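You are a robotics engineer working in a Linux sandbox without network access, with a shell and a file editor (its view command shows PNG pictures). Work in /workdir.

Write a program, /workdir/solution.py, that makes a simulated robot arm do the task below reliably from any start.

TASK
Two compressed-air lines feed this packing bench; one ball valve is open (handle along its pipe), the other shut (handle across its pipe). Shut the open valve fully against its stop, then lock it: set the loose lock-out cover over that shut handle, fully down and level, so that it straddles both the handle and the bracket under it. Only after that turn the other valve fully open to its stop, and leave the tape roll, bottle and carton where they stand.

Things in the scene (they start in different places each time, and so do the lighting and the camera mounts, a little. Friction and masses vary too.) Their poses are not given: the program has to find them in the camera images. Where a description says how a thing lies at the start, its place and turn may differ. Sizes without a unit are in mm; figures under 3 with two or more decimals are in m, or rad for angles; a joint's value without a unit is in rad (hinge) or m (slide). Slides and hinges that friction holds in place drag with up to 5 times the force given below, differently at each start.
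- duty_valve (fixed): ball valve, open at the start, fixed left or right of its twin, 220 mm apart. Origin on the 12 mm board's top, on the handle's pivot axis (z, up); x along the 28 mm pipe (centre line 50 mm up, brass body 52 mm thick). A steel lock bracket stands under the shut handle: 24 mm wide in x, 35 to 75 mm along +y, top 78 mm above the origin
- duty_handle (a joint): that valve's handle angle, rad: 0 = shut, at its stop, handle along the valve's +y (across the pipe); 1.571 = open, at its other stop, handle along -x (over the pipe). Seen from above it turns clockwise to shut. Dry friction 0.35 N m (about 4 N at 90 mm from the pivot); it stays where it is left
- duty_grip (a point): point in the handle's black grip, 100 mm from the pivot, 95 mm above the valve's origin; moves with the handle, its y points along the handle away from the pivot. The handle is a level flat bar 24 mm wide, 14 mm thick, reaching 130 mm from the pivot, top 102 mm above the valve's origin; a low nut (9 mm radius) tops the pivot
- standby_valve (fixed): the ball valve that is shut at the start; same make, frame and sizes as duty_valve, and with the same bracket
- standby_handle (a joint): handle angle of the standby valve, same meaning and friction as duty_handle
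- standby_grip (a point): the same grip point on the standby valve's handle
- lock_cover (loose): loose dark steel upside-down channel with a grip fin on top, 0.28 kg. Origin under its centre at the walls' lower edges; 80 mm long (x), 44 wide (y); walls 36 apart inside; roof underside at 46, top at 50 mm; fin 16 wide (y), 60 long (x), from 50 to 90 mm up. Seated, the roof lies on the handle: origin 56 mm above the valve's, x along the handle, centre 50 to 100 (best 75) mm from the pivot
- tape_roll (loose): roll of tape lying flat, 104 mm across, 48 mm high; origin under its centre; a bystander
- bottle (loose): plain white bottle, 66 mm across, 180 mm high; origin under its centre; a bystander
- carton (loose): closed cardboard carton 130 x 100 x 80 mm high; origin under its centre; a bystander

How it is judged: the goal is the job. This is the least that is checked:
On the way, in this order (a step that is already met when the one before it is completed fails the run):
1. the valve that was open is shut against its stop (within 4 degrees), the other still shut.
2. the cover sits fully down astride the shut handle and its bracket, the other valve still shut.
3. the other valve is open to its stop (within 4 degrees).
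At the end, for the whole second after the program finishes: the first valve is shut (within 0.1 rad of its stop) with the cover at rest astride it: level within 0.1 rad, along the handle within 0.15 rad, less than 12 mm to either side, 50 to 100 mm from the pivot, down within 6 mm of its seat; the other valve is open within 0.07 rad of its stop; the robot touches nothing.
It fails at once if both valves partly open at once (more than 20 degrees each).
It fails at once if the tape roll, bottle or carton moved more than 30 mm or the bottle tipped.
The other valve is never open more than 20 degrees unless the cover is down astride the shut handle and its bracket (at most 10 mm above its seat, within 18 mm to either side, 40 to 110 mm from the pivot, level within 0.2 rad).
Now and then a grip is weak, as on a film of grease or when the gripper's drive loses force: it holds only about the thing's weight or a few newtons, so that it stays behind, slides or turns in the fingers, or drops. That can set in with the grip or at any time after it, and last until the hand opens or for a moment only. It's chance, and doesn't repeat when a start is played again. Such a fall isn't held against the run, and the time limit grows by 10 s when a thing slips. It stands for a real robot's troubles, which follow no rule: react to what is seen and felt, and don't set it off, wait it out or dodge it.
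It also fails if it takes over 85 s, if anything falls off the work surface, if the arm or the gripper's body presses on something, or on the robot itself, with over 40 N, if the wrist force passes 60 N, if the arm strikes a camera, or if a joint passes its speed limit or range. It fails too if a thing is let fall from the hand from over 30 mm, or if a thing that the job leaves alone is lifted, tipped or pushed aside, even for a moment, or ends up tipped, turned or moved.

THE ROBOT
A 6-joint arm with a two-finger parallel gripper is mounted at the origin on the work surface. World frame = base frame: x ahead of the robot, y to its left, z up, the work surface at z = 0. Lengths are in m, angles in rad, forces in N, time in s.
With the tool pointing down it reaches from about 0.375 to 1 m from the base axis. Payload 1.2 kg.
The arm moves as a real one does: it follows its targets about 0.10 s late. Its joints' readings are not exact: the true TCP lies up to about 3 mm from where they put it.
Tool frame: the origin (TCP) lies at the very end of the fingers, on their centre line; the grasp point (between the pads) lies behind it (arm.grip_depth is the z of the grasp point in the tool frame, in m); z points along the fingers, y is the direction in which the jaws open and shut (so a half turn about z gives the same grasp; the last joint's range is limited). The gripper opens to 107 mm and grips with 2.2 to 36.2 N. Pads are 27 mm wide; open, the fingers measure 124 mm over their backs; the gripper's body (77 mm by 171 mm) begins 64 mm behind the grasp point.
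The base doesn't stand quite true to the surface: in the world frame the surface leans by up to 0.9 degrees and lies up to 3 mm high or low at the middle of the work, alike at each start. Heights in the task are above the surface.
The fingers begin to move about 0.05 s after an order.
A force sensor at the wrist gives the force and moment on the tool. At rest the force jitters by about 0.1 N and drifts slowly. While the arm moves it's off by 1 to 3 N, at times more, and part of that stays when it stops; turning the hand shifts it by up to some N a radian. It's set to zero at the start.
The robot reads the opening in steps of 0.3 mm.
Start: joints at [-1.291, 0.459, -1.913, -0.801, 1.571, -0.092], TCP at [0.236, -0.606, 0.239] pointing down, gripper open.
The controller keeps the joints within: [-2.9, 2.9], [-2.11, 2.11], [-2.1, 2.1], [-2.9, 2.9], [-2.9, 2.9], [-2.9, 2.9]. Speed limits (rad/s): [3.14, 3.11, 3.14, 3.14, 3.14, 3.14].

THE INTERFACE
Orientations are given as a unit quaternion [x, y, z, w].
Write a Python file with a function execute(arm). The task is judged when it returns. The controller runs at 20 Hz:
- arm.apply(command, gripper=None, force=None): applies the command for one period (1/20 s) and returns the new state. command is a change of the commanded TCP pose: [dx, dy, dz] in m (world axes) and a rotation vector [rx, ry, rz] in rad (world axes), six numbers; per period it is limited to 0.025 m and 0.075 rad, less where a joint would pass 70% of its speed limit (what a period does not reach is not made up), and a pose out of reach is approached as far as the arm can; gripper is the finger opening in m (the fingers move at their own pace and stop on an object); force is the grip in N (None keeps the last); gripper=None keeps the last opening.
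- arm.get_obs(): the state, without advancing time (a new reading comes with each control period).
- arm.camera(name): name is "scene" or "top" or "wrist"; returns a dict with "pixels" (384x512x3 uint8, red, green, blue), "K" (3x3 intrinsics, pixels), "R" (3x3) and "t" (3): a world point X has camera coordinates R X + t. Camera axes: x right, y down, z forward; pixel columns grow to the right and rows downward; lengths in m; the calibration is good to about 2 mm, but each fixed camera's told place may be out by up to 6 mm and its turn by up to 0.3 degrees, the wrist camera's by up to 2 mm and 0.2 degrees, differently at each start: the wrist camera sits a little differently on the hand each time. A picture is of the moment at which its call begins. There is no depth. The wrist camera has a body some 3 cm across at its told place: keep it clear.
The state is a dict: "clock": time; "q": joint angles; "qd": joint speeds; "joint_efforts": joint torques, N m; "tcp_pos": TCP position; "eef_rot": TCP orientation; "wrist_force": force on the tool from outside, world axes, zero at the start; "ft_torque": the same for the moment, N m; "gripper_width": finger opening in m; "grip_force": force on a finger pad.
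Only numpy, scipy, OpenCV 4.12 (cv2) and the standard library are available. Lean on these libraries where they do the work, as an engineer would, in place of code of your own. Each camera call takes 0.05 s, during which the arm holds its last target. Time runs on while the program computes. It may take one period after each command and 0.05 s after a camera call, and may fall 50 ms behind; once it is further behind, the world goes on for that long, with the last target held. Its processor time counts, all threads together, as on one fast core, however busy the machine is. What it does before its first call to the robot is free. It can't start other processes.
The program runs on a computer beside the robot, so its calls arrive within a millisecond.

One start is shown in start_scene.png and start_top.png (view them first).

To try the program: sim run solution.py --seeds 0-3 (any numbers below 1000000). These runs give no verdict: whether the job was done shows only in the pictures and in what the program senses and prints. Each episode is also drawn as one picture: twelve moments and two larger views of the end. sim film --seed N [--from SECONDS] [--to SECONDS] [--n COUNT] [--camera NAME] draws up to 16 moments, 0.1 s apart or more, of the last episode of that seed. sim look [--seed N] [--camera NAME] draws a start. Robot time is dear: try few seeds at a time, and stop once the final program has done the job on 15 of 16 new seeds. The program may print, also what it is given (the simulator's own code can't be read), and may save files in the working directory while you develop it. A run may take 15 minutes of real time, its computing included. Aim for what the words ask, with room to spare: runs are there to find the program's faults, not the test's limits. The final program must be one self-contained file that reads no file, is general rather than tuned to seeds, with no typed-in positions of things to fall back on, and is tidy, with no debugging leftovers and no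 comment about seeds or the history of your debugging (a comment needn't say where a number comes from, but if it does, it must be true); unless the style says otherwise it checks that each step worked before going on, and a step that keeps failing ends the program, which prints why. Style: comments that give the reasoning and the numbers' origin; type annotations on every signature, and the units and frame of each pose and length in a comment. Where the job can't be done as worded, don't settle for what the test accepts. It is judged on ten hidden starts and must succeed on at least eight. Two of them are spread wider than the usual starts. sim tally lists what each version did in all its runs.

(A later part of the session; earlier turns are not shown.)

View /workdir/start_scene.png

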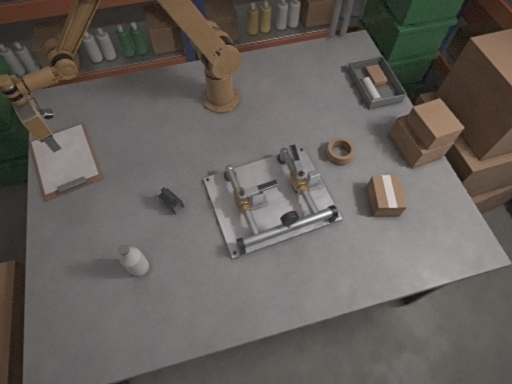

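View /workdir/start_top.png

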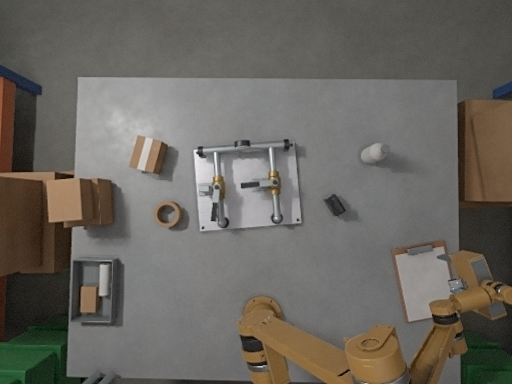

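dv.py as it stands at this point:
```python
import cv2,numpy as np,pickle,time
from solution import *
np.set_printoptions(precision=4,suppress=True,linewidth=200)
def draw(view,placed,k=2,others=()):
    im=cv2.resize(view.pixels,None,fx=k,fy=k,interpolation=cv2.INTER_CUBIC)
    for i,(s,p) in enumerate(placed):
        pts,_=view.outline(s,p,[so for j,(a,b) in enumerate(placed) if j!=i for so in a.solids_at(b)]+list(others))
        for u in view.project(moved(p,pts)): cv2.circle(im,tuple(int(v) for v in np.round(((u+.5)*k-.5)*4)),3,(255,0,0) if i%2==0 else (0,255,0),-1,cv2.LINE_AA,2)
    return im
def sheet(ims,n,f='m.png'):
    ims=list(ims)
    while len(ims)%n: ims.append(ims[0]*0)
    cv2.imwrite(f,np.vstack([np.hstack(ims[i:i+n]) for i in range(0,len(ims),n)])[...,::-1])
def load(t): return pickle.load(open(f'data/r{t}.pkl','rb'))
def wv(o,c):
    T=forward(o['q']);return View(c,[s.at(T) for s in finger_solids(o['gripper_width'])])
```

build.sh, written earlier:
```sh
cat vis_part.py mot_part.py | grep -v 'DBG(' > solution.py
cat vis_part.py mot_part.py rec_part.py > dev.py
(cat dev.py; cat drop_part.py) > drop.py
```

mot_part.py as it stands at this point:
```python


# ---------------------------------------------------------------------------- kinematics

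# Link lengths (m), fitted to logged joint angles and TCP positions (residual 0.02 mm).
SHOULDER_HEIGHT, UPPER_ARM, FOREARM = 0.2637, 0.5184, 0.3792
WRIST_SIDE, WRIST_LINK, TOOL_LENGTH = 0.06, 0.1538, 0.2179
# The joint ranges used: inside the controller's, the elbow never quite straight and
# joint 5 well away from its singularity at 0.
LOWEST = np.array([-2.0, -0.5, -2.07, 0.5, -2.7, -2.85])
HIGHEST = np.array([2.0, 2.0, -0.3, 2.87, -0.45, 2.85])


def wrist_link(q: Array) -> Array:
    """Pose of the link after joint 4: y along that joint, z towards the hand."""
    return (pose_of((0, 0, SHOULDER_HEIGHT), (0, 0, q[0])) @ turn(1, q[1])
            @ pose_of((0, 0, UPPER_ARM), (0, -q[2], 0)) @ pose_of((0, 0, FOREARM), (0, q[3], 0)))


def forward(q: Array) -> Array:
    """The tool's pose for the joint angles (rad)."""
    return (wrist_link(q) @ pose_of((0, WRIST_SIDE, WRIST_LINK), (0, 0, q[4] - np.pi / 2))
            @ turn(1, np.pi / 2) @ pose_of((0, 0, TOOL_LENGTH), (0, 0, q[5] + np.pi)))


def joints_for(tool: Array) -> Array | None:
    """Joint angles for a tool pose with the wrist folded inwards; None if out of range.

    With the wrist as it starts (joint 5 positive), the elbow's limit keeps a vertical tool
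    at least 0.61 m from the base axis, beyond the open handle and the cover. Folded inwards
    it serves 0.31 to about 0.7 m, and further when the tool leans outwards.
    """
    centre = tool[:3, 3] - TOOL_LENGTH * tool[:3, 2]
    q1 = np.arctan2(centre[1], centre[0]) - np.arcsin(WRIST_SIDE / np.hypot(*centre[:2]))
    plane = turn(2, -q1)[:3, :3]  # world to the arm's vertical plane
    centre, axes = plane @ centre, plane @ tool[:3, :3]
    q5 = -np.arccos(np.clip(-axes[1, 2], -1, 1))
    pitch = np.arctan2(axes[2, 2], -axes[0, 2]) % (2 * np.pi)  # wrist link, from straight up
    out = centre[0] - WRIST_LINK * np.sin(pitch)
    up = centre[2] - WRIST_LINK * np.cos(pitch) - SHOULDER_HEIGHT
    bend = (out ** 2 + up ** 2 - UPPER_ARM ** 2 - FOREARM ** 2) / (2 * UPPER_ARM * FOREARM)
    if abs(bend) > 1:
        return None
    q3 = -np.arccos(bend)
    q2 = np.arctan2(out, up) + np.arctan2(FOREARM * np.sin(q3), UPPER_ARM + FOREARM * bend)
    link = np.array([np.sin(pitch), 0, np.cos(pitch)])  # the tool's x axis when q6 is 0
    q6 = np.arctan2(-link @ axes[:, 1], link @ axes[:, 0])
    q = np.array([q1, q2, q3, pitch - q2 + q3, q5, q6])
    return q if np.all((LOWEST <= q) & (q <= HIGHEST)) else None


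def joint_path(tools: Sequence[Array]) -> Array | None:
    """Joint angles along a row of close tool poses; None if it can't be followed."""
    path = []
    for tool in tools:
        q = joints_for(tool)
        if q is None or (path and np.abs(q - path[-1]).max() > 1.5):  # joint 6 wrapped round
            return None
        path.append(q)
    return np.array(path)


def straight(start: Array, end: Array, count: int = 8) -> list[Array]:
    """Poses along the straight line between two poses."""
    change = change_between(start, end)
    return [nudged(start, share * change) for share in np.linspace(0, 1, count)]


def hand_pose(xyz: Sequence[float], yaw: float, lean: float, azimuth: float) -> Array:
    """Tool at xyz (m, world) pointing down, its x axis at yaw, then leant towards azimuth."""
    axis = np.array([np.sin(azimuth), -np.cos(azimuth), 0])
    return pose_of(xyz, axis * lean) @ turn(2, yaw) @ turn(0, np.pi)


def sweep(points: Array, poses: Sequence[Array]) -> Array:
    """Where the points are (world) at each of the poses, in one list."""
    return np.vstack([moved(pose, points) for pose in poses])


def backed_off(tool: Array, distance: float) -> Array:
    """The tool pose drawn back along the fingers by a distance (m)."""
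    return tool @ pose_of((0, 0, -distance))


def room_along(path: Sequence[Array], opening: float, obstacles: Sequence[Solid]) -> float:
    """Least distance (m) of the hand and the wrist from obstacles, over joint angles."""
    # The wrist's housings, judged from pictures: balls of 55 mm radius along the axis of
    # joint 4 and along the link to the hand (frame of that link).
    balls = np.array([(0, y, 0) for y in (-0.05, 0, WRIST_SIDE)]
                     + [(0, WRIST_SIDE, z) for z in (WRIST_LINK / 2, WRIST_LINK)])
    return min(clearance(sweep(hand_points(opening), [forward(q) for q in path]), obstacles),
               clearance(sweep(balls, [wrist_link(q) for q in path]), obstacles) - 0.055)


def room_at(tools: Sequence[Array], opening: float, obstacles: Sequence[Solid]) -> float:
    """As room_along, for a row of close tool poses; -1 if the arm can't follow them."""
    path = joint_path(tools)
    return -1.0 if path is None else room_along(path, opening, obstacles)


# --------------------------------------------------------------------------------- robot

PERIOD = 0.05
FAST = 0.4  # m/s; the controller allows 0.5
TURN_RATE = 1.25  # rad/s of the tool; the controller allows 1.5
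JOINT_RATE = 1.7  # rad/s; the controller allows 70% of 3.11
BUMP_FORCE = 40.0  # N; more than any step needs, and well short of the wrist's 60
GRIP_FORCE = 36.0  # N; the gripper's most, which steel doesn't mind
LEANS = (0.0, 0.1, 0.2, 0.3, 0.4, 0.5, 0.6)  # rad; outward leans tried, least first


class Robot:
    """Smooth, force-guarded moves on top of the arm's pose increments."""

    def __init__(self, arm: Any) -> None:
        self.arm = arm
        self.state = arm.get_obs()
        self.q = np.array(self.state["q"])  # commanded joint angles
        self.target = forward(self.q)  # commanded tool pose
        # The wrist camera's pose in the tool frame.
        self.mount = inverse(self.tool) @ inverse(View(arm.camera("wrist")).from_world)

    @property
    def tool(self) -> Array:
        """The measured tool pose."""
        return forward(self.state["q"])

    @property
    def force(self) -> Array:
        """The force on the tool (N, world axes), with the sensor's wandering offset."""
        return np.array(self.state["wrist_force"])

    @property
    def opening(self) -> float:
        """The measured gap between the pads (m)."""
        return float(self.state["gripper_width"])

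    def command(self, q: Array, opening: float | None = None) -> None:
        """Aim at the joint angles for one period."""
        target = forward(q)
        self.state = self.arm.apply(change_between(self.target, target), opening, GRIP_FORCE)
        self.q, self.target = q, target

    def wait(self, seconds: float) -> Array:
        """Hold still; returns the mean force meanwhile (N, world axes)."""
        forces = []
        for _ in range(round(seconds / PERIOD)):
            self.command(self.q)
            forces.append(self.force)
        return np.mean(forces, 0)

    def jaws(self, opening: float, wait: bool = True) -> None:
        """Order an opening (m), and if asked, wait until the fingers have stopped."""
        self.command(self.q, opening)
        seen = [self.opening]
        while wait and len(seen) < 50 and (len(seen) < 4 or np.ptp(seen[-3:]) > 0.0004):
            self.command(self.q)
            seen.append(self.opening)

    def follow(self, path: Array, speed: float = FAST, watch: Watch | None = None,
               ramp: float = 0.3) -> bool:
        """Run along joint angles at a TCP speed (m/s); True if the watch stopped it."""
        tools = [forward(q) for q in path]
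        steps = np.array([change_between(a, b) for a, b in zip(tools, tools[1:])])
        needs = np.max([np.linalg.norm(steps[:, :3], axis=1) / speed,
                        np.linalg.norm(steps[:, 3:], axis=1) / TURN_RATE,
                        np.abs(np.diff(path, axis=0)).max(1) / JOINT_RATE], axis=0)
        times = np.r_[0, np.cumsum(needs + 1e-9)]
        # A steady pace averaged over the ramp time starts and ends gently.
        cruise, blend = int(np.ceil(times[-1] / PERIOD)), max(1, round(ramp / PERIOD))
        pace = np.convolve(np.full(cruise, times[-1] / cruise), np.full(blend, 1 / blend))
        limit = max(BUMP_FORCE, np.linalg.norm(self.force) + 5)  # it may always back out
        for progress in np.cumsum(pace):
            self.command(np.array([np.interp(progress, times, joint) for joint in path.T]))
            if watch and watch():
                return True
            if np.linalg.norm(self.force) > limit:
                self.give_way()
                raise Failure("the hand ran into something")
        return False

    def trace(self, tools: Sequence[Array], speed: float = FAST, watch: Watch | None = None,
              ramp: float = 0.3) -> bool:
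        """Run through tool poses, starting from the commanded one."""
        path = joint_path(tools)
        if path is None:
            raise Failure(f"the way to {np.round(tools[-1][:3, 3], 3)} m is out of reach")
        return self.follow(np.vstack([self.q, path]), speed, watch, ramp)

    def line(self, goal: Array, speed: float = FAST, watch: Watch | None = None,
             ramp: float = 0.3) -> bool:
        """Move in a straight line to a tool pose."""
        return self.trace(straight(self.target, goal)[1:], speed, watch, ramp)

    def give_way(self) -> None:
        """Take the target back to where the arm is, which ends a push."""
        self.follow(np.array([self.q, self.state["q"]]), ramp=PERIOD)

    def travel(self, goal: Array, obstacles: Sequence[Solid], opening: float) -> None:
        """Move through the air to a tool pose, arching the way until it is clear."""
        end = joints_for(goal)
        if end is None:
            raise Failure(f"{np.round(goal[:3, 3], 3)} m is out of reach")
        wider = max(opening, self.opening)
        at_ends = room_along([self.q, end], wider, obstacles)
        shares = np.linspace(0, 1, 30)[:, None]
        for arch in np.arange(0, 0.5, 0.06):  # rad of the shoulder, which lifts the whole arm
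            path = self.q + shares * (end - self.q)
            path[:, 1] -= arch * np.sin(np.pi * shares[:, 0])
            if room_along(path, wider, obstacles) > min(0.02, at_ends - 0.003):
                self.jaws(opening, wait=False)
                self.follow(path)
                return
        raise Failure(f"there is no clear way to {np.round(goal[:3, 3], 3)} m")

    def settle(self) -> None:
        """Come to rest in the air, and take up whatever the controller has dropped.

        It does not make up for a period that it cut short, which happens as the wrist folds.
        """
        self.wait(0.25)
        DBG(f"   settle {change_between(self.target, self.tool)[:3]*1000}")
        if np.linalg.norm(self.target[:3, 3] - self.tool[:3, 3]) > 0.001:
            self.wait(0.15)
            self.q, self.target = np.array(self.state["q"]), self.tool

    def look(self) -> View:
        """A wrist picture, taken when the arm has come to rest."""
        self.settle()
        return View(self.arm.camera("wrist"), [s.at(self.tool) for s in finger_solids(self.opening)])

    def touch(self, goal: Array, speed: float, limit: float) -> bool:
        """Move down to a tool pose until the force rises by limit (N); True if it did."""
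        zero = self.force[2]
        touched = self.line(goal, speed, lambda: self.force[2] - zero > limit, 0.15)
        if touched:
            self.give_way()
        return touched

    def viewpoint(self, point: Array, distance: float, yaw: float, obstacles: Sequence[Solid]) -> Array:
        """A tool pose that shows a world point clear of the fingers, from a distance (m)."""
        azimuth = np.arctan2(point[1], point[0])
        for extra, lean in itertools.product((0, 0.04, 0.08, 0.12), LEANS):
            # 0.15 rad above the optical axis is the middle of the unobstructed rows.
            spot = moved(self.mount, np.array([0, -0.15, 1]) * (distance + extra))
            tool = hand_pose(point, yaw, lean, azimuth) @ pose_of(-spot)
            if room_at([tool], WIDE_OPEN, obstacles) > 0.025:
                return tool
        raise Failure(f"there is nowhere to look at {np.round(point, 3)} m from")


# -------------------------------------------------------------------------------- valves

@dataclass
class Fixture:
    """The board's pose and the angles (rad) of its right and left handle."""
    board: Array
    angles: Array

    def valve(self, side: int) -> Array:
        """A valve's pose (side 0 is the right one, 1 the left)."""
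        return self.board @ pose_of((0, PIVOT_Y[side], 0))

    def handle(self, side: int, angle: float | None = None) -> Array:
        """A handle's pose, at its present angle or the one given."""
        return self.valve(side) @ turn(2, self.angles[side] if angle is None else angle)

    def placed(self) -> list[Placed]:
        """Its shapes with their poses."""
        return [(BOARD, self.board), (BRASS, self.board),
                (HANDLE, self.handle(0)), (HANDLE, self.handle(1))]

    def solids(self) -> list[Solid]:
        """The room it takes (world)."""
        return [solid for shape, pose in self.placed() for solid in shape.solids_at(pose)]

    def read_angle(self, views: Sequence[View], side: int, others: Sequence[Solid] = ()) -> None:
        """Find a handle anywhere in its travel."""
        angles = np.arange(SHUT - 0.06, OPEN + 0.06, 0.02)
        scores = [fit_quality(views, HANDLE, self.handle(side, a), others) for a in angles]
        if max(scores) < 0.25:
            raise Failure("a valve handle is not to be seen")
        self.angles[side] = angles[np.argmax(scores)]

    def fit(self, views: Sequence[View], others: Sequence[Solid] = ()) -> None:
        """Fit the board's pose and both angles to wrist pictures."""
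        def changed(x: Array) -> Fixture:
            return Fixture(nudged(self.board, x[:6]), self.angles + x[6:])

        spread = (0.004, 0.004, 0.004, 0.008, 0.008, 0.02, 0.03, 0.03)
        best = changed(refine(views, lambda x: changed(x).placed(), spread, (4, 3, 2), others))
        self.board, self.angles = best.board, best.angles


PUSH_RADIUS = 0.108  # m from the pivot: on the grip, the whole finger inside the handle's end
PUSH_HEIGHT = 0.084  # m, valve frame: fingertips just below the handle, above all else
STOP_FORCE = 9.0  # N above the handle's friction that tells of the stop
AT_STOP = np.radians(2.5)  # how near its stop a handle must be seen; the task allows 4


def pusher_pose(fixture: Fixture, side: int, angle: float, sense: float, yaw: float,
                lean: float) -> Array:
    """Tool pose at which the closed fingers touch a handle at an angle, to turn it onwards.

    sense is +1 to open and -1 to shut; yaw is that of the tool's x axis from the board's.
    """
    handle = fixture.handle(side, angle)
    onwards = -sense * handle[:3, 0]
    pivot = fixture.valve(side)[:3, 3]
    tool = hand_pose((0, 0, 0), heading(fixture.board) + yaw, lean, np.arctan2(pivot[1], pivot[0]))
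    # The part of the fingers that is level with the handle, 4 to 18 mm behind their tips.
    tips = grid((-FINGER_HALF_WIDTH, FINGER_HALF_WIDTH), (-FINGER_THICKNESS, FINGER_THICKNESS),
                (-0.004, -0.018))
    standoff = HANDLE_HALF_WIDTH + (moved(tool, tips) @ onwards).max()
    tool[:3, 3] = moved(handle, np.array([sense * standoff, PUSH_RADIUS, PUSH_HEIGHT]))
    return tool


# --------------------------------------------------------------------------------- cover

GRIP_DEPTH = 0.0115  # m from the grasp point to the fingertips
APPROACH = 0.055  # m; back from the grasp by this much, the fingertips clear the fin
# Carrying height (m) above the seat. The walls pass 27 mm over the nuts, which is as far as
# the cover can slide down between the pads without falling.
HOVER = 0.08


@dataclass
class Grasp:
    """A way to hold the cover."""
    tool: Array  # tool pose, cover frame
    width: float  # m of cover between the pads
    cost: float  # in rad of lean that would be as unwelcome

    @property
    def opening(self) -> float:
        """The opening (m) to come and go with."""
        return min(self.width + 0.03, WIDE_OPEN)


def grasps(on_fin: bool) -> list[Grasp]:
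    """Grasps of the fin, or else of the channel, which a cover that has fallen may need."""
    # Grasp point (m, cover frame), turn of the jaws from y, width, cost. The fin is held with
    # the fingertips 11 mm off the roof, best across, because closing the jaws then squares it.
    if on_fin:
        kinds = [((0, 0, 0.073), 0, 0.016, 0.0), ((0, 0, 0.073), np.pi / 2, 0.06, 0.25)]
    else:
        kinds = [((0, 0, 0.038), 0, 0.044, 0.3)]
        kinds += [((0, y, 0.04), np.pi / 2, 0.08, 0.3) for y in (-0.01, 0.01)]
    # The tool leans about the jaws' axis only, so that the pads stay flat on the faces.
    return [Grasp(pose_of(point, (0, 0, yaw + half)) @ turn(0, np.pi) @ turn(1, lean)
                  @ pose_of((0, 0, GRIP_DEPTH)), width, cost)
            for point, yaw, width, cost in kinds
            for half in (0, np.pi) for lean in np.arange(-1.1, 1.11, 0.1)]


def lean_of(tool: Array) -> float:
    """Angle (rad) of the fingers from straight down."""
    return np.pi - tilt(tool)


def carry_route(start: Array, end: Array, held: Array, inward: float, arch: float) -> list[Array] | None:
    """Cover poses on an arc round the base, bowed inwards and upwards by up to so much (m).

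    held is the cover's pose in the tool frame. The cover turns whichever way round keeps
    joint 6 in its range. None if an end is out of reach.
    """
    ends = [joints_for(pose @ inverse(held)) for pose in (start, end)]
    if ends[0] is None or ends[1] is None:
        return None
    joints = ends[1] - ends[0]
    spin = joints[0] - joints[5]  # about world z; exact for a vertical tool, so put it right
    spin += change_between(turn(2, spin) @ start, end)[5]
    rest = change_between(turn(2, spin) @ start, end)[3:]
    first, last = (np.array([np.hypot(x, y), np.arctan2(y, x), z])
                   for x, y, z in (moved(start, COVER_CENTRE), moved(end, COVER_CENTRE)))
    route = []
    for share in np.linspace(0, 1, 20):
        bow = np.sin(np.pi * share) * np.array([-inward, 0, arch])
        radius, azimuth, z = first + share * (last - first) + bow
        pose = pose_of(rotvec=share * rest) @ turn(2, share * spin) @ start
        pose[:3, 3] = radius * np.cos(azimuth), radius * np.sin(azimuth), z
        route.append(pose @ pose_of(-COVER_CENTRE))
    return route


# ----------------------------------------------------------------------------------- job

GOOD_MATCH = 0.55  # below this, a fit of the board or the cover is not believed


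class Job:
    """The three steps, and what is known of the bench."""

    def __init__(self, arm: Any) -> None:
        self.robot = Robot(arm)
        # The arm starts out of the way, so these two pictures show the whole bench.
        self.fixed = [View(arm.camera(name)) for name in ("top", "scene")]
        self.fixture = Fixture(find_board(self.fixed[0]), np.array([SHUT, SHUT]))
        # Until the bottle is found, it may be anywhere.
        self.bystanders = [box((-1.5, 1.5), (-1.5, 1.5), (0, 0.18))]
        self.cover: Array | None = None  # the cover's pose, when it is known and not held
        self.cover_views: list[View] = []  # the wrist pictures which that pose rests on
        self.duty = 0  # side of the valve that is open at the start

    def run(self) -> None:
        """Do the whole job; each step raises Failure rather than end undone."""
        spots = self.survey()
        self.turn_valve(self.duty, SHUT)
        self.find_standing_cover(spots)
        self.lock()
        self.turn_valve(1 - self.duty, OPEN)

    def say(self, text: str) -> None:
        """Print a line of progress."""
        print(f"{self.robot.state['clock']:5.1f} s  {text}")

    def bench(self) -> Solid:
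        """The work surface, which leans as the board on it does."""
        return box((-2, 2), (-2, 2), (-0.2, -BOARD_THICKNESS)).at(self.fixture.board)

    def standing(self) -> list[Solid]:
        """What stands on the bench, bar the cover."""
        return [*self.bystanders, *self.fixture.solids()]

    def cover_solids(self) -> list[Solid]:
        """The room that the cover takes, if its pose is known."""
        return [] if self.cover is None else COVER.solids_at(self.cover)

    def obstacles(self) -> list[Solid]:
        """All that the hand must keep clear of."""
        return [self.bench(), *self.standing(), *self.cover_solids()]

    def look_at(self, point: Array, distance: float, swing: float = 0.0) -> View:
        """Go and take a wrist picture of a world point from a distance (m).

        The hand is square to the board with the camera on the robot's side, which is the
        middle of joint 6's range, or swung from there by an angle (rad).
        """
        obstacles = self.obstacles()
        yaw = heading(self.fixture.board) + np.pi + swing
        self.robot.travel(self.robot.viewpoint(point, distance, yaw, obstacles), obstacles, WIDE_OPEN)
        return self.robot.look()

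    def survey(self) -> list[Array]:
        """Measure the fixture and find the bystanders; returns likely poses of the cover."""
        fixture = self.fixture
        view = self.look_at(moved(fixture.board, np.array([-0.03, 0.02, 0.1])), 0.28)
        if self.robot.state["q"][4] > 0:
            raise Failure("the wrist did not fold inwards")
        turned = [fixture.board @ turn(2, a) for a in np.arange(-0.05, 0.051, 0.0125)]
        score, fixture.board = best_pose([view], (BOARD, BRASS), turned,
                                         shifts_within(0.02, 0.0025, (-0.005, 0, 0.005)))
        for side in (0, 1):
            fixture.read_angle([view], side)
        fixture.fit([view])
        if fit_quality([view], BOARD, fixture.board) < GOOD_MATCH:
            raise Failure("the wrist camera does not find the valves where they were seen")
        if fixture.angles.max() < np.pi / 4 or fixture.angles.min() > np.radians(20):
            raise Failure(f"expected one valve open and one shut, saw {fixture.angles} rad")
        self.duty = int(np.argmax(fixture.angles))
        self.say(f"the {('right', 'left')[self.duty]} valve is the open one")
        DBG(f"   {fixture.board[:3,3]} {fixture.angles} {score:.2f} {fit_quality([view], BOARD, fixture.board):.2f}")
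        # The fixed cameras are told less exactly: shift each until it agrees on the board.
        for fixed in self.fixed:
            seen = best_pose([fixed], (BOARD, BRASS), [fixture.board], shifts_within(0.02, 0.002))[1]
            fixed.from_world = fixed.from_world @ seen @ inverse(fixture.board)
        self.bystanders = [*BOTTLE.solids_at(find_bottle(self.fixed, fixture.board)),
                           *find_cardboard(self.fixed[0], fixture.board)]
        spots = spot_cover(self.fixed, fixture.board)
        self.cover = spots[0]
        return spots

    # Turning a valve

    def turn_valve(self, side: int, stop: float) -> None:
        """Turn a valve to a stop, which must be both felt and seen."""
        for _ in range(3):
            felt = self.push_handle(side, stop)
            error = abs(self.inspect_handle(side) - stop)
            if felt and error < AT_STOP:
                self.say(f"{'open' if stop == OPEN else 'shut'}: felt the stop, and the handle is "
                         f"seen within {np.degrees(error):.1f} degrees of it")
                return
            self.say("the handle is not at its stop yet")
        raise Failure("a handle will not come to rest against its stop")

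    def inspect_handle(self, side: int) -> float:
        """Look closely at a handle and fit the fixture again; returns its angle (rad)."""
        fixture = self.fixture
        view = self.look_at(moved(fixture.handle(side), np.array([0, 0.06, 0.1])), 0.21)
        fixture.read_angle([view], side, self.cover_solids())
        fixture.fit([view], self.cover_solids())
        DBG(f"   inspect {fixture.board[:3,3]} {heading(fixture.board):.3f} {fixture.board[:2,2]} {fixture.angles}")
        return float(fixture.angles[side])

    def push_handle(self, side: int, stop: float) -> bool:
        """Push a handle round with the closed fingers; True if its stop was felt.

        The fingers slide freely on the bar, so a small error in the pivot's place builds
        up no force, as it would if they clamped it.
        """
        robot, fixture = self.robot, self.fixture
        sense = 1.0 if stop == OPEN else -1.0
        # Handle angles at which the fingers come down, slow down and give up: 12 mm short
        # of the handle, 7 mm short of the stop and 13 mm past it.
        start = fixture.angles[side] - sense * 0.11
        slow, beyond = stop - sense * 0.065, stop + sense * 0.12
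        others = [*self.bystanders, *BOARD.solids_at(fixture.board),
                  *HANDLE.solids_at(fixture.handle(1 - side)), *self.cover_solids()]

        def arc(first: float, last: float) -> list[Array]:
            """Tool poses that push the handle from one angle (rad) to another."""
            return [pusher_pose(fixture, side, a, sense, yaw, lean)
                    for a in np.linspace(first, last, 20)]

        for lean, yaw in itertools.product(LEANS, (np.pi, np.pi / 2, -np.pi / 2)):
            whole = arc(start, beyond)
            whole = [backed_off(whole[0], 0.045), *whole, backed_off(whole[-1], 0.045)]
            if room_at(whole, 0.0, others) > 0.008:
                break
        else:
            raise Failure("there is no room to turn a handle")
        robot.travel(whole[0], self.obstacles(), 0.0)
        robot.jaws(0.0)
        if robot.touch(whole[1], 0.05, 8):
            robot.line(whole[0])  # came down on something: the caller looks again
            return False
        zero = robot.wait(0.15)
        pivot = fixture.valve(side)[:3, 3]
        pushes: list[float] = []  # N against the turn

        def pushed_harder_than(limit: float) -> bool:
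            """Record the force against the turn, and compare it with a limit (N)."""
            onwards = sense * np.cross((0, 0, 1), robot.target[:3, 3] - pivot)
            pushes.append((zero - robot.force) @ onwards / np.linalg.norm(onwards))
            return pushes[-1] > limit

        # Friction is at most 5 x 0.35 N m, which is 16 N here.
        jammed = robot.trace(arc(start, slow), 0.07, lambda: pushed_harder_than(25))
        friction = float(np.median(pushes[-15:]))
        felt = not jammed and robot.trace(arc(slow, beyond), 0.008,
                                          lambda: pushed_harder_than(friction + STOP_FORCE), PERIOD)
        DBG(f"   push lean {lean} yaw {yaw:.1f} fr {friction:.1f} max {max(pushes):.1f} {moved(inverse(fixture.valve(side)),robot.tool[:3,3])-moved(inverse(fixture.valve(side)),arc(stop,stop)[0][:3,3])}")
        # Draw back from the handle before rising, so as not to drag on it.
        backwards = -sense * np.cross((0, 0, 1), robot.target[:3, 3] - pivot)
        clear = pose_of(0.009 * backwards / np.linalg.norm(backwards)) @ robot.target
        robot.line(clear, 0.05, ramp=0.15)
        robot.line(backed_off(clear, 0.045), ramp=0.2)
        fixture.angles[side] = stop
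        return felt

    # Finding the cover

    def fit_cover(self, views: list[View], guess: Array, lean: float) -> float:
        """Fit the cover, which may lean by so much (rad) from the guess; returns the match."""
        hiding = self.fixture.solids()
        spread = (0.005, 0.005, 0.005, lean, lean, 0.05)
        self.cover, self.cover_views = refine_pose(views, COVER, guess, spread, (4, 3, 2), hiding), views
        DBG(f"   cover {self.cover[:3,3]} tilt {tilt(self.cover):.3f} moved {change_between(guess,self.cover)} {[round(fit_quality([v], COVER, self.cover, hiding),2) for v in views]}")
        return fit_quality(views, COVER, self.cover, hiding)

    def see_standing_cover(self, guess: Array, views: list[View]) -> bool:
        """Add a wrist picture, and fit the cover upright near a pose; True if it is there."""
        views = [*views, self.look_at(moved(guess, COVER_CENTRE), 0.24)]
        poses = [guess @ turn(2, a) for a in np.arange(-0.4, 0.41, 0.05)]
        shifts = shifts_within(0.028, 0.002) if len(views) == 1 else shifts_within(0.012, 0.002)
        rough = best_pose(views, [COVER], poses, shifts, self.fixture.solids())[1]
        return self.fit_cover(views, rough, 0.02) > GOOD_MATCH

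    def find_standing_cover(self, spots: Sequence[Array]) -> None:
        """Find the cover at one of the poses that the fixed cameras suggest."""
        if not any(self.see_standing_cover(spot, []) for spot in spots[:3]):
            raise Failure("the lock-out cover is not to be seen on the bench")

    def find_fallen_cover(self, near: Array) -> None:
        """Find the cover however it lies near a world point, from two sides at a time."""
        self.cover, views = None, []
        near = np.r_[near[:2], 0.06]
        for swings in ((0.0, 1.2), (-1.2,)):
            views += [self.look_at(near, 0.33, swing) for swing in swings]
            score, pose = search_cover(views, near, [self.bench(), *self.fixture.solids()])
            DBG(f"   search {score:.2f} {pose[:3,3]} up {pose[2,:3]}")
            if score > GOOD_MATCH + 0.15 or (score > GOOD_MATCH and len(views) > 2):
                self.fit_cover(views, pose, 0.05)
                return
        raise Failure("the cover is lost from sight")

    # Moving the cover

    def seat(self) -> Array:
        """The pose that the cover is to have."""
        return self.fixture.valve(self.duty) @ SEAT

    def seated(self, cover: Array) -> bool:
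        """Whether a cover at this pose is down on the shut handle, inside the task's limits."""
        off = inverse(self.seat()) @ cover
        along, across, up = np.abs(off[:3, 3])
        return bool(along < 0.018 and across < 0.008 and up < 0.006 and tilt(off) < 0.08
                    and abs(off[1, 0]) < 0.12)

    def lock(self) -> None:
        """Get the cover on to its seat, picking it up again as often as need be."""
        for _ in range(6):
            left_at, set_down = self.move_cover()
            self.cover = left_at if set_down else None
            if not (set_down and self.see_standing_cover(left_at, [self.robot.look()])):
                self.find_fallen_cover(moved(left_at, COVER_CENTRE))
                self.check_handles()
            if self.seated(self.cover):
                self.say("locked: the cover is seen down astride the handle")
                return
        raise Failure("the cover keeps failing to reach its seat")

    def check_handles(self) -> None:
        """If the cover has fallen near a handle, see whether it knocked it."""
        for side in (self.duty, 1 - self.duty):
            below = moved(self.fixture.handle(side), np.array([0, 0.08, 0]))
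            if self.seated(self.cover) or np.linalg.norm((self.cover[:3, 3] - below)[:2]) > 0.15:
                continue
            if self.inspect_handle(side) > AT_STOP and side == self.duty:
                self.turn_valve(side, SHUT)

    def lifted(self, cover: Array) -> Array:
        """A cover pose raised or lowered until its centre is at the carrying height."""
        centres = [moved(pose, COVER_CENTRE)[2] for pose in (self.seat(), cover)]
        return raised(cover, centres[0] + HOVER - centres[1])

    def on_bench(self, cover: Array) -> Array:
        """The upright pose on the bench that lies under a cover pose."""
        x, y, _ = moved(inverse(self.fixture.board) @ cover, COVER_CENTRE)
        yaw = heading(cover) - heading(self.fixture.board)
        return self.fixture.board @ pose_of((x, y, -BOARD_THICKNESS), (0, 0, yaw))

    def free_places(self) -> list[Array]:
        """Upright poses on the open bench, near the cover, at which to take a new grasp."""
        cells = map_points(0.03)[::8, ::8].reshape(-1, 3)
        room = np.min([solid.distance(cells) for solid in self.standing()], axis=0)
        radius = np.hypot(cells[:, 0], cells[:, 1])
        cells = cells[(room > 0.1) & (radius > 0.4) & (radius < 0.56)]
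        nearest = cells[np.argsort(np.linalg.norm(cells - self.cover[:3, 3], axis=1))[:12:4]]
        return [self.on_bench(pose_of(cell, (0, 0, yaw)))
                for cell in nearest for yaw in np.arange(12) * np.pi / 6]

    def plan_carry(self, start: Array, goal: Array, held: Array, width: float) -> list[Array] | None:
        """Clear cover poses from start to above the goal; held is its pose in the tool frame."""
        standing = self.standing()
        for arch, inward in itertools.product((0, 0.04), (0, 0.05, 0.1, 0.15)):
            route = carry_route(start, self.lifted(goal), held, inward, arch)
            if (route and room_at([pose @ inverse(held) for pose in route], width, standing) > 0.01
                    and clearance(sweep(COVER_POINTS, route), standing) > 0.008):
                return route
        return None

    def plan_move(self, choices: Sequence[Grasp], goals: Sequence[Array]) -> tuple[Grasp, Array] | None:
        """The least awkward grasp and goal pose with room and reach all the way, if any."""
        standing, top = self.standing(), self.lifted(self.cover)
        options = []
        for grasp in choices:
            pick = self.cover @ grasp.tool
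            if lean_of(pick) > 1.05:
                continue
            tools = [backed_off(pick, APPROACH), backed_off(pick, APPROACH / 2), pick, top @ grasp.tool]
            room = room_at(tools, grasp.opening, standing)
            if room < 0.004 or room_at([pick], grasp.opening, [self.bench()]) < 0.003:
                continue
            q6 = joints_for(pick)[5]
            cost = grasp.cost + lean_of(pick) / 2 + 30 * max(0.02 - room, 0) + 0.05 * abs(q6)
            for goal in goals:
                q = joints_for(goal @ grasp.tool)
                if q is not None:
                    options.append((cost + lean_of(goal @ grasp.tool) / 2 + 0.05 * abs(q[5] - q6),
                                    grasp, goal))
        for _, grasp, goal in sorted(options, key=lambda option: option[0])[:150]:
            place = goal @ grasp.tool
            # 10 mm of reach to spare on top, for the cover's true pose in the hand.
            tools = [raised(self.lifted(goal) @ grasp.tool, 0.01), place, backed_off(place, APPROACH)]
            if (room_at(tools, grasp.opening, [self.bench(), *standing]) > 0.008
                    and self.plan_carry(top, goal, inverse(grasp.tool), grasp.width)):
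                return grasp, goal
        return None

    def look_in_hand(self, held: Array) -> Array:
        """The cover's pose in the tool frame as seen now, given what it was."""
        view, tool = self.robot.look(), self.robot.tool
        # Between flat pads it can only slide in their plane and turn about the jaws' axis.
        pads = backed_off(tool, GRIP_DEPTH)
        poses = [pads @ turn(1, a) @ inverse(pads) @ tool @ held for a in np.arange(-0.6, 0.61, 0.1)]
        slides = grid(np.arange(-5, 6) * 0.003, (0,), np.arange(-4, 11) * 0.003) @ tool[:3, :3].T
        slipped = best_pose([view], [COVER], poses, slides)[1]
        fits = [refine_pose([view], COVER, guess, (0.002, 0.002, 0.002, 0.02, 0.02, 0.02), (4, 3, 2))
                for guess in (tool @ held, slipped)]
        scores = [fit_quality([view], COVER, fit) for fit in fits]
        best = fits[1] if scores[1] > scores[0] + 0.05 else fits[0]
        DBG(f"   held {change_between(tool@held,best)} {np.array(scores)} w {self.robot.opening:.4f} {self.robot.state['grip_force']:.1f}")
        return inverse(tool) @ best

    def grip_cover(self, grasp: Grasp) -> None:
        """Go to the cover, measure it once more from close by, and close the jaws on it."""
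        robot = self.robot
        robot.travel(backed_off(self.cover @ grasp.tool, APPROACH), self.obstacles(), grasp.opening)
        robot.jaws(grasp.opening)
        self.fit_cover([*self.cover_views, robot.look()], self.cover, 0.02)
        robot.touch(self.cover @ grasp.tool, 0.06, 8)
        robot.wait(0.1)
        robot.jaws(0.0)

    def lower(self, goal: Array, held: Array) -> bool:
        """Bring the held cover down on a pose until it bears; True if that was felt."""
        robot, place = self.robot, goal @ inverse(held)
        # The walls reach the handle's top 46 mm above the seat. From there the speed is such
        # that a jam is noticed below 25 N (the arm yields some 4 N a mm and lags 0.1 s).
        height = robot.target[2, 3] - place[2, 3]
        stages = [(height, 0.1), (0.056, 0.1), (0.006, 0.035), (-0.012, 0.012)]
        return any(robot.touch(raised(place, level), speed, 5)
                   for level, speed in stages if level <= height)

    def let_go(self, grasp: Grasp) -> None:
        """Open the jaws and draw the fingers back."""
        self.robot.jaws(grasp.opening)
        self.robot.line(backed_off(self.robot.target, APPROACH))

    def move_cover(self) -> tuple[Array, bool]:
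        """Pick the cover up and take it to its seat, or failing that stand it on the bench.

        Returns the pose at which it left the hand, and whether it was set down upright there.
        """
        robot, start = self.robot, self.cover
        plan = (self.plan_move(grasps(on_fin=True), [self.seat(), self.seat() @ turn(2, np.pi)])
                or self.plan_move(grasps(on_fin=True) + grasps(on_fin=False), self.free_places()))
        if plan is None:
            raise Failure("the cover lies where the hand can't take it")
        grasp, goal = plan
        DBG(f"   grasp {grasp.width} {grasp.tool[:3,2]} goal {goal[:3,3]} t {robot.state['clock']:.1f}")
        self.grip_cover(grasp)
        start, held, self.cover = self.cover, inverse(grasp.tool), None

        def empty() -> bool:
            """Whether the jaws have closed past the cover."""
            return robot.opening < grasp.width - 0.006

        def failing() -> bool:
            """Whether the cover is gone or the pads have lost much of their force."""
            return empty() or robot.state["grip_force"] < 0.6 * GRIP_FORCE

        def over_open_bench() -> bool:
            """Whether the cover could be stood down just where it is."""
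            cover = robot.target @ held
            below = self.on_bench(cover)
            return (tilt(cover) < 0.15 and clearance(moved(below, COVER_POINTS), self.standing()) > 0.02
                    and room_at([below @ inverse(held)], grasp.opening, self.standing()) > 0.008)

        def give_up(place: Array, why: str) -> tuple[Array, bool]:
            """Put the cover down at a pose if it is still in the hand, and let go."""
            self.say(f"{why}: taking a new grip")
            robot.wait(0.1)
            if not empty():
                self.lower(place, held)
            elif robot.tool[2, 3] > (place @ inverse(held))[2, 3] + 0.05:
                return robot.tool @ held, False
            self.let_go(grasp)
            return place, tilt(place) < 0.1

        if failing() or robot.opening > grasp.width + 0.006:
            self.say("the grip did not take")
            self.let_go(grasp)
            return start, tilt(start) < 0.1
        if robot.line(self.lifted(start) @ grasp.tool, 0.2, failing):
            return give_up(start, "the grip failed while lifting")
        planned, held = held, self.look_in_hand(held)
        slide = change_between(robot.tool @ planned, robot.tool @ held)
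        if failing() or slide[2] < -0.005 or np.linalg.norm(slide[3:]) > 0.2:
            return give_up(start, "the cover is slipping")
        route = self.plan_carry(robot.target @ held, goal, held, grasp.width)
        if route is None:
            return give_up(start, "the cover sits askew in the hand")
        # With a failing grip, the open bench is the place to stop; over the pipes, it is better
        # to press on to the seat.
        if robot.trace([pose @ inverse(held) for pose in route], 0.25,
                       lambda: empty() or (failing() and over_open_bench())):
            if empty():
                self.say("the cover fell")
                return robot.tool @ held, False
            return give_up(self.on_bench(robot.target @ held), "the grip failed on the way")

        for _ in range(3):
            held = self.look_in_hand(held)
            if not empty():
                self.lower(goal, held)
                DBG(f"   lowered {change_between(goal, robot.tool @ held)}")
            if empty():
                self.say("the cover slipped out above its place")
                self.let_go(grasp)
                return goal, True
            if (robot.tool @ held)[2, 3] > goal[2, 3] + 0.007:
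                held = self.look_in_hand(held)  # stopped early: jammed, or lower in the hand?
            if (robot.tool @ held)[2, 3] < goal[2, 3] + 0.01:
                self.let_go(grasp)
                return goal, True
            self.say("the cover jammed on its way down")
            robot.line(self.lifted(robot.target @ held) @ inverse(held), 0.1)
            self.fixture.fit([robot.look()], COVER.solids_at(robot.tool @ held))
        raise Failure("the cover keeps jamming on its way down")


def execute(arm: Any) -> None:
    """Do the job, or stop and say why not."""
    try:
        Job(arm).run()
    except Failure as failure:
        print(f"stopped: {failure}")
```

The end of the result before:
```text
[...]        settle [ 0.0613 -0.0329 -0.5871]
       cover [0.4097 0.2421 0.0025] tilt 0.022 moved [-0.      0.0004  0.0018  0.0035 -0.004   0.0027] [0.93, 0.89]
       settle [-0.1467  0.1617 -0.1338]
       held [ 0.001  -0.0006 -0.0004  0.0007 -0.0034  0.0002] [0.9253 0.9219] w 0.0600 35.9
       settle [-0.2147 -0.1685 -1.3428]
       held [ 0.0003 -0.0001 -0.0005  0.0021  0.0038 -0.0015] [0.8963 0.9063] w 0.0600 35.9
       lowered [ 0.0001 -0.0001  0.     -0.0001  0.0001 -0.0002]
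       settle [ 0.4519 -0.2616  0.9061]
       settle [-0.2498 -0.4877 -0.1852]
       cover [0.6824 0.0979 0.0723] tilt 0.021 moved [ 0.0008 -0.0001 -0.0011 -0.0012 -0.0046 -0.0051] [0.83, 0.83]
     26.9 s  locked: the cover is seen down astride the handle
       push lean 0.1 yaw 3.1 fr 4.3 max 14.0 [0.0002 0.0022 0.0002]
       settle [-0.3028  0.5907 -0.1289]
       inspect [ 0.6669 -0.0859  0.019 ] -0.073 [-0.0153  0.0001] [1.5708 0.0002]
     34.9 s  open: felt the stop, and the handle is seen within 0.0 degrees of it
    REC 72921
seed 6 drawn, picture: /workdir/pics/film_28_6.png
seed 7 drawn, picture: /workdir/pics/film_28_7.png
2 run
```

```bash
cd /workdir; python3 - <<'E'
from dv import *
r=load(50694)
for o in r['obs'][::1]:
    if 19.8<o['clock']<22.8 and int(o['clock']*20)%2==0: print('%.2f'%o['clock'],o['tcp_pos'],'%.4f %.1f'%(o['gripper_width'],o['grip_force']),o['wrist_force'])
s=open('mot_part.py').read()
a='''        if np.linalg.norm(self.target[:3, 3] - self.tool[:3, 3]) > 0.001:
            self.wait(0.15)
            self.q, self.target = np.array(self.state["q"]), self.tool
'''
b='''        for _ in range(6):
            if np.linalg.norm(self.target[:3, 3] - self.tool[:3, 3]) < 0.0008:
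                return
            self.wait(PERIOD)
        self.q, self.target = np.array(self.state["q"]), self.tool
'''
assert a in s
s=s.replace(a,b).replace('''        DBG(f"   settle {change_between(self.target, self.tool)[:3]*1000}")\n''','')
open('mot_part.py','w').write(s)
E
sh build.sh; sim run drop.py --seeds 8-11 | grep -v -E "push lean|inspect" | cut -c1-200
```

```text
19.84 [0.5692 0.2787 0.2152] 0.0157 35.9 [ 0.0911 -2.6324 -2.5176]
19.94 [0.571  0.2728 0.2144] 0.0157 35.9 [-0.2673 -2.1563 -3.1033]
20.04 [0.5755 0.258  0.214 ] 0.0157 35.9 [-0.2529 -1.6202 -1.3661]
20.14 [0.5818 0.2356 0.2145] 0.0161 21.3 [ 0.5578 -2.8845 -1.0031]
20.24 [0.5871 0.2147 0.2151] 0.0157 36.0 [ 0.2764 -5.9299 -2.185 ]
20.34 [0.5882 0.2112 0.2156] 0.0157 36.0 [-0.7719 -3.6771 -2.9164]
20.44 [0.589  0.2126 0.2157] 0.0157 36.0 [-0.1602 -3.269  -1.8494]
20.54 [0.5895 0.2135 0.2134] 0.0157 36.0 [-0.569  -3.8517 -1.0496]
20.64 [0.5896 0.2137 0.2053] 0.0157 36.0 [-0.6925 -3.5549 -1.7993]
20.74 [0.5893 0.2136 0.1948] 0.0157 36.0 [-0.273  -3.8665 -2.235 ]
20.84 [0.5892 0.2135 0.1847] 0.0157 36.0 [-0.7747 -4.0852 -1.8365]
20.94 [0.5892 0.2135 0.1751] 0.0157 36.0 [-0.0621 -3.3943 -2.3035]
21.04 [0.5893 0.2135 0.1655] 0.0157 36.0 [-0.6559 -4.5168 -2.6906]
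21.14 [0.5894 0.2133 0.1559] 0.0157 36.0 [-0.8404 -3.696  -2.5676]
21.24 [0.5894 0.2131 0.1462] 0.0157 36.0 [-0.2947 -2.8243 -2.7167]
21.34 [0.5895 0.2131 0.1365] 0.0157 36.0 [-0.4942 -3.0722 -2.2277]
21.44 [0.5894 0.213  0.1273] 0.0157 36.0 [ 0.1533 -3.3521 -2.4941]
21.54 [0.5892 0.2129 0.1224] 0.0157 36.0 [-0.5554 -3.5837 -2.8072]
21.64 [0.5895 0.213  0.1208] 0.0157 36.0 [-0.2207 -3.4334 -2.0877]
21.74 [0.5897 0.213  0.1181] 0.0157 36.0 [-0.6815 -3.6112 -1.7884]
21.84 [0.5896 0.213  0.1144] 0.0157 36.0 [-0.1953 -3.3042 -2.066 ]
21.94 [0.5895 0.213  0.1107] 0.0157 36.0 [-0.1957 -2.8335 -2.1317]
22.04 [0.5895 0.213  0.1071] 0.0157 36.0 [-0.3729 -3.5802 -2.5962]
22.14 [0.5895 0.213  0.1037] 0.0157 36.0 [-0.4045 -3.7739 -2.313 ]
22.24 [0.5895 0.213  0.1002] 0.0157 36.0 [-0.6938 -3.4928 -2.1039]
22.34 [0.5895 0.213  0.0968] 0.0157 36.0 [-1.2208 -3.6606 -2.3645]
22.44 [0.5895 0.213  0.0933] 0.0157 36.0 [-0.738  -3.6607 -2.4824]
22.54 [0.5895 0.213  0.0899] 0.0157 36.0 [-0.7022 -3.2257 -2.4254]
22.64 [0.5895 0.213  0.0864] 0.0157 36.0 [-0.5417 -3.0194 -3.0299]
22.74 [0.5895 0.213  0.083 ] 0.0157 36.0 [-0.1765 -3.2677 -2.7055]
seed 8: ran (42.54 s, 1.79 s of it while the program computed)
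  peaks (forces smoothed over 0.04 s; joint_speed as a share of its limit): {'wrist_N': 20.25, 'joint_speed': 0.41}
  printed:
      5.7 s  the right valve is the open one
       [0.5924 0.079  0.0168] [1.3464 0.0682] 0.83 0.93
     13.9 s  shut: felt the stop, and the handle is seen within 0.5 degrees of it
       cover [ 0.4216  0.3919 -0.0003] tilt 0.006 moved [ 0.0006 -0.0001 -0.0003  0.0047 -0.0041 -0.0277] [0.93]
       grasp 0.016 [ 0. -0. -1.] goal [0.5955 0.0437 0.0728] t 15.6
       cover [0.4218 0.3913 0.0014] tilt 0.016 moved [ 0.0002 -0.0005  0.0018 -0.0011 -0.0111  0.0019] [0.92, 0.84]
     18.8 s  the grip failed while lifting: taking a new grip
       cover [0.4152 0.3811 0.0011] tilt 0.017 moved [-0.0006 -0.0003 -0.0004 -0.0002 -0.0016 -0.0104] [0.87, 0.9]
       grasp 0.016 [ 0. -0. -1.] goal [0.5955 0.0437 0.0728] t 23.1
       cover [0.4154 0.3808 0.0007] tilt 0.023 moved [ 0.0002 -0.0003 -0.0004 -0.0036 -0.0061 -0.0011] [0.87, 0.9, 0.85]
       held [-0.0002 -0.0004 -0.0002 -0.0005 -0.001   0.0033] [0.9669 0.9669] w 0.0157 36.0
    FORCED DROP 0.03895421794379894 [0.5901 0.0715 0.2146]
       held [ 0.0031 -0.0321 -0.018  -0.4993 -0.0382 -0.0124] [0.3554 0.5327] w 0.0010 0.0
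     29.8 s  the cover slipped out above its place
       cover [0.6001 0.0434 0.0737] tilt 0.023 moved [ 0.0007 -0.0003  0.0008  0.0084 -0.0073 -0.0067] [0.78, 0.77]
     32.9 s  locked: the cover is seen down astride the handle
     41.2 s  open: felt the stop, and the handle is seen within 0.3 degrees of it
    REC 81067
seed 9: ran (52.36 s, 5.16 s of it while the program computed)
  peaks (forces smoothed over 0.04 s; joint_speed as a share of its limit): {'wrist_N': 21.3, 'joint_speed': 0.49}
  printed:
      5.3 s  the right valve is the open one
       [ 0.5365 -0.1013  0.0164] [1.5163 0.0832] 0.67 0.83
     14.3 s  shut: felt the stop, and the handle is seen within 0.1 degrees of it
       cover [0.3509 0.2523 0.0006] tilt 0.005 moved [ 0.0009 -0.0007  0.0006  0.0046 -0.0022 -0.0018] [0.85]
       grasp 0.016 [ 0. -0. -1.] goal [ 0.5385 -0.1367  0.0731] t 16.1
       cover [0.3513 0.2521 0.0006] tilt 0.007 moved [ 0.0005 -0.0002  0.      0.0002 -0.0027 -0.0034] [0.84, 0.87]
       held [ 0.0013 -0.     -0.0001 -0.0052  0.0004  0.0023] [0.9643 0.9595] w 0.0157 36.0
    FORCED DROP 0.07964099284626175 [ 0.531  -0.058   0.2141]
     22.6 s  the cover fell
       search 0.76 [ 0.5318 -0.1019  0.0723] up [0.0176 0.0677 0.9976]
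       cover [ 0.5328 -0.1018  0.0722] tilt 0.089 moved [ 0.001   0.     -0.0001 -0.0005 -0.0195  0.0073] [0.84, 0.66]
       grasp 0.016 [-0.  0. -1.] goal [ 0.5389 -0.1365  0.0733] t 31.2
       cover [ 0.5324 -0.1023  0.0738] tilt 0.075 moved [-0.0004 -0.0005  0.0016 -0.0002  0.0144  0.0078] [0.84, 0.64, 0.72]
       held [ 0.0002 -0.001  -0.      0.0055  0.0142  0.0077] [0.8832 0.8809] w 0.0157 35.6
       held [-0.0001 -0.0001 -0.0001 -0.      0.0033  0.0003] [0.9078 0.9078] w 0.0157 35.6
       lowered [-0.0001  0.0002 -0.0003  0.0008  0.0003  0.0003]
       cover [ 0.54   -0.1364  0.0708] tilt 0.039 moved [ 0.0011  0.0001 -0.0025  0.0044 -0.0256 -0.0015] [0.76, 0.87]
     42.5 s  locked: the cover is seen down astride the handle
     51.0 s  open: felt the stop, and the handle is seen within 0.1 degrees of it
    REC 78223
seed 10: ran (31.51 s, 5.21 s of it while the program computed)
  peaks (forces smoothed over 0.04 s; joint_speed as a share of its limit): {'wrist_N': 15.6, 'joint_speed': 0.42}
  printed:
      5.3 s  the left valve is the open one
       [ 0.602  -0.0086  0.0152] [0.0683 1.5075] 0.81 0.88
     14.1 s  shut: felt the stop, and the handle is seen within 0.6 degrees of it
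       cover [ 0.3841  0.2462 -0.0008] tilt 0.006 moved [ 0.0001 -0.0008 -0.0008 -0.0036 -0.0053  0.0214] [0.96]
       grasp 0.016 [-0.  0. -1.] goal [0.6201 0.1753 0.0706] t 15.4
       cover [0.384  0.2452 0.0014] tilt 0.036 moved [-0.0001 -0.001   0.0022 -0.0308 -0.0067  0.0024] [0.94, 0.71]
       held [ 0.0028  0.0027 -0.0008  0.0128 -0.0083  0.0034] [0.927 0.934] w 0.0157 35.8
    FORCED DROP 0.14562202020256526 [0.489  0.2286 0.2118]
     21.1 s  the cover fell
       search 0.93 [0.5344 0.2777 0.0379] up [-0.0232  0.9454 -0.3251]
       cover [0.5345 0.2786 0.0354] tilt 1.914 moved [ 0.0001  0.0009 -0.0026 -0.0133 -0.0003  0.0043] [0.93, 0.92]
    stopped: the cover lies where the hand can't take it
    REC 91640
seed 11: ran (31.91 s, 5.26 s of it while the program computed)
  peaks (forces smoothed over 0.04 s; joint_speed as a share of its limit): {'wrist_N': 20.35, 'joint_speed': 0.42}
  printed:
      5.5 s  the right valve is the open one
       [ 0.6773 -0.0863  0.0166] [1.3714 0.0122] 0.74 0.82
     13.8 s  shut: felt the stop, and the handle is seen within 0.3 degrees of it
       cover [ 0.3738  0.3944 -0.001 ] tilt 0.016 moved [ 0.0008  0.0004 -0.001   0.0135 -0.0079  0.0186] [0.96]
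       grasp 0.06 [ 0.     -0.0998 -0.995 ] goal [ 0.6718 -0.1217  0.0736] t 16.0
       cover [ 0.3741  0.3957 -0.0014] tilt 0.031 moved [ 0.0002  0.0013 -0.0004  0.0156 -0.0039  0.001 ] [0.96, 0.92]
       held [ 0.0005 -0.0006  0.0004 -0.0054 -0.001  -0.0028] [1.011  0.9919] w 0.0600 35.7
    FORCED DROP 0.13836821635281132 [0.6565 0.0052 0.214 ]
     22.9 s  the cover fell
       search 0.87 [ 0.7619 -0.1373  0.0488] up [-0.0358  0.9974 -0.0632]
       cover [ 0.7621 -0.1369  0.0477] tilt 1.616 moved [ 0.0002  0.0003 -0.0011  0.0178  0.0019  0.0063] [0.83, 0.92]
    stopped: the cover lies where the hand can't take it
    REC 68554
seed 8 drawn, picture: /workdir/pics/film_32_8.png
seed 9 drawn, picture: /workdir/pics/film_32_9.png
seed 10 drawn, picture: /workdir/pics/film_32_10.png
seed 11 drawn, picture: /workdir/pics/film_32_11.png
4 run
```

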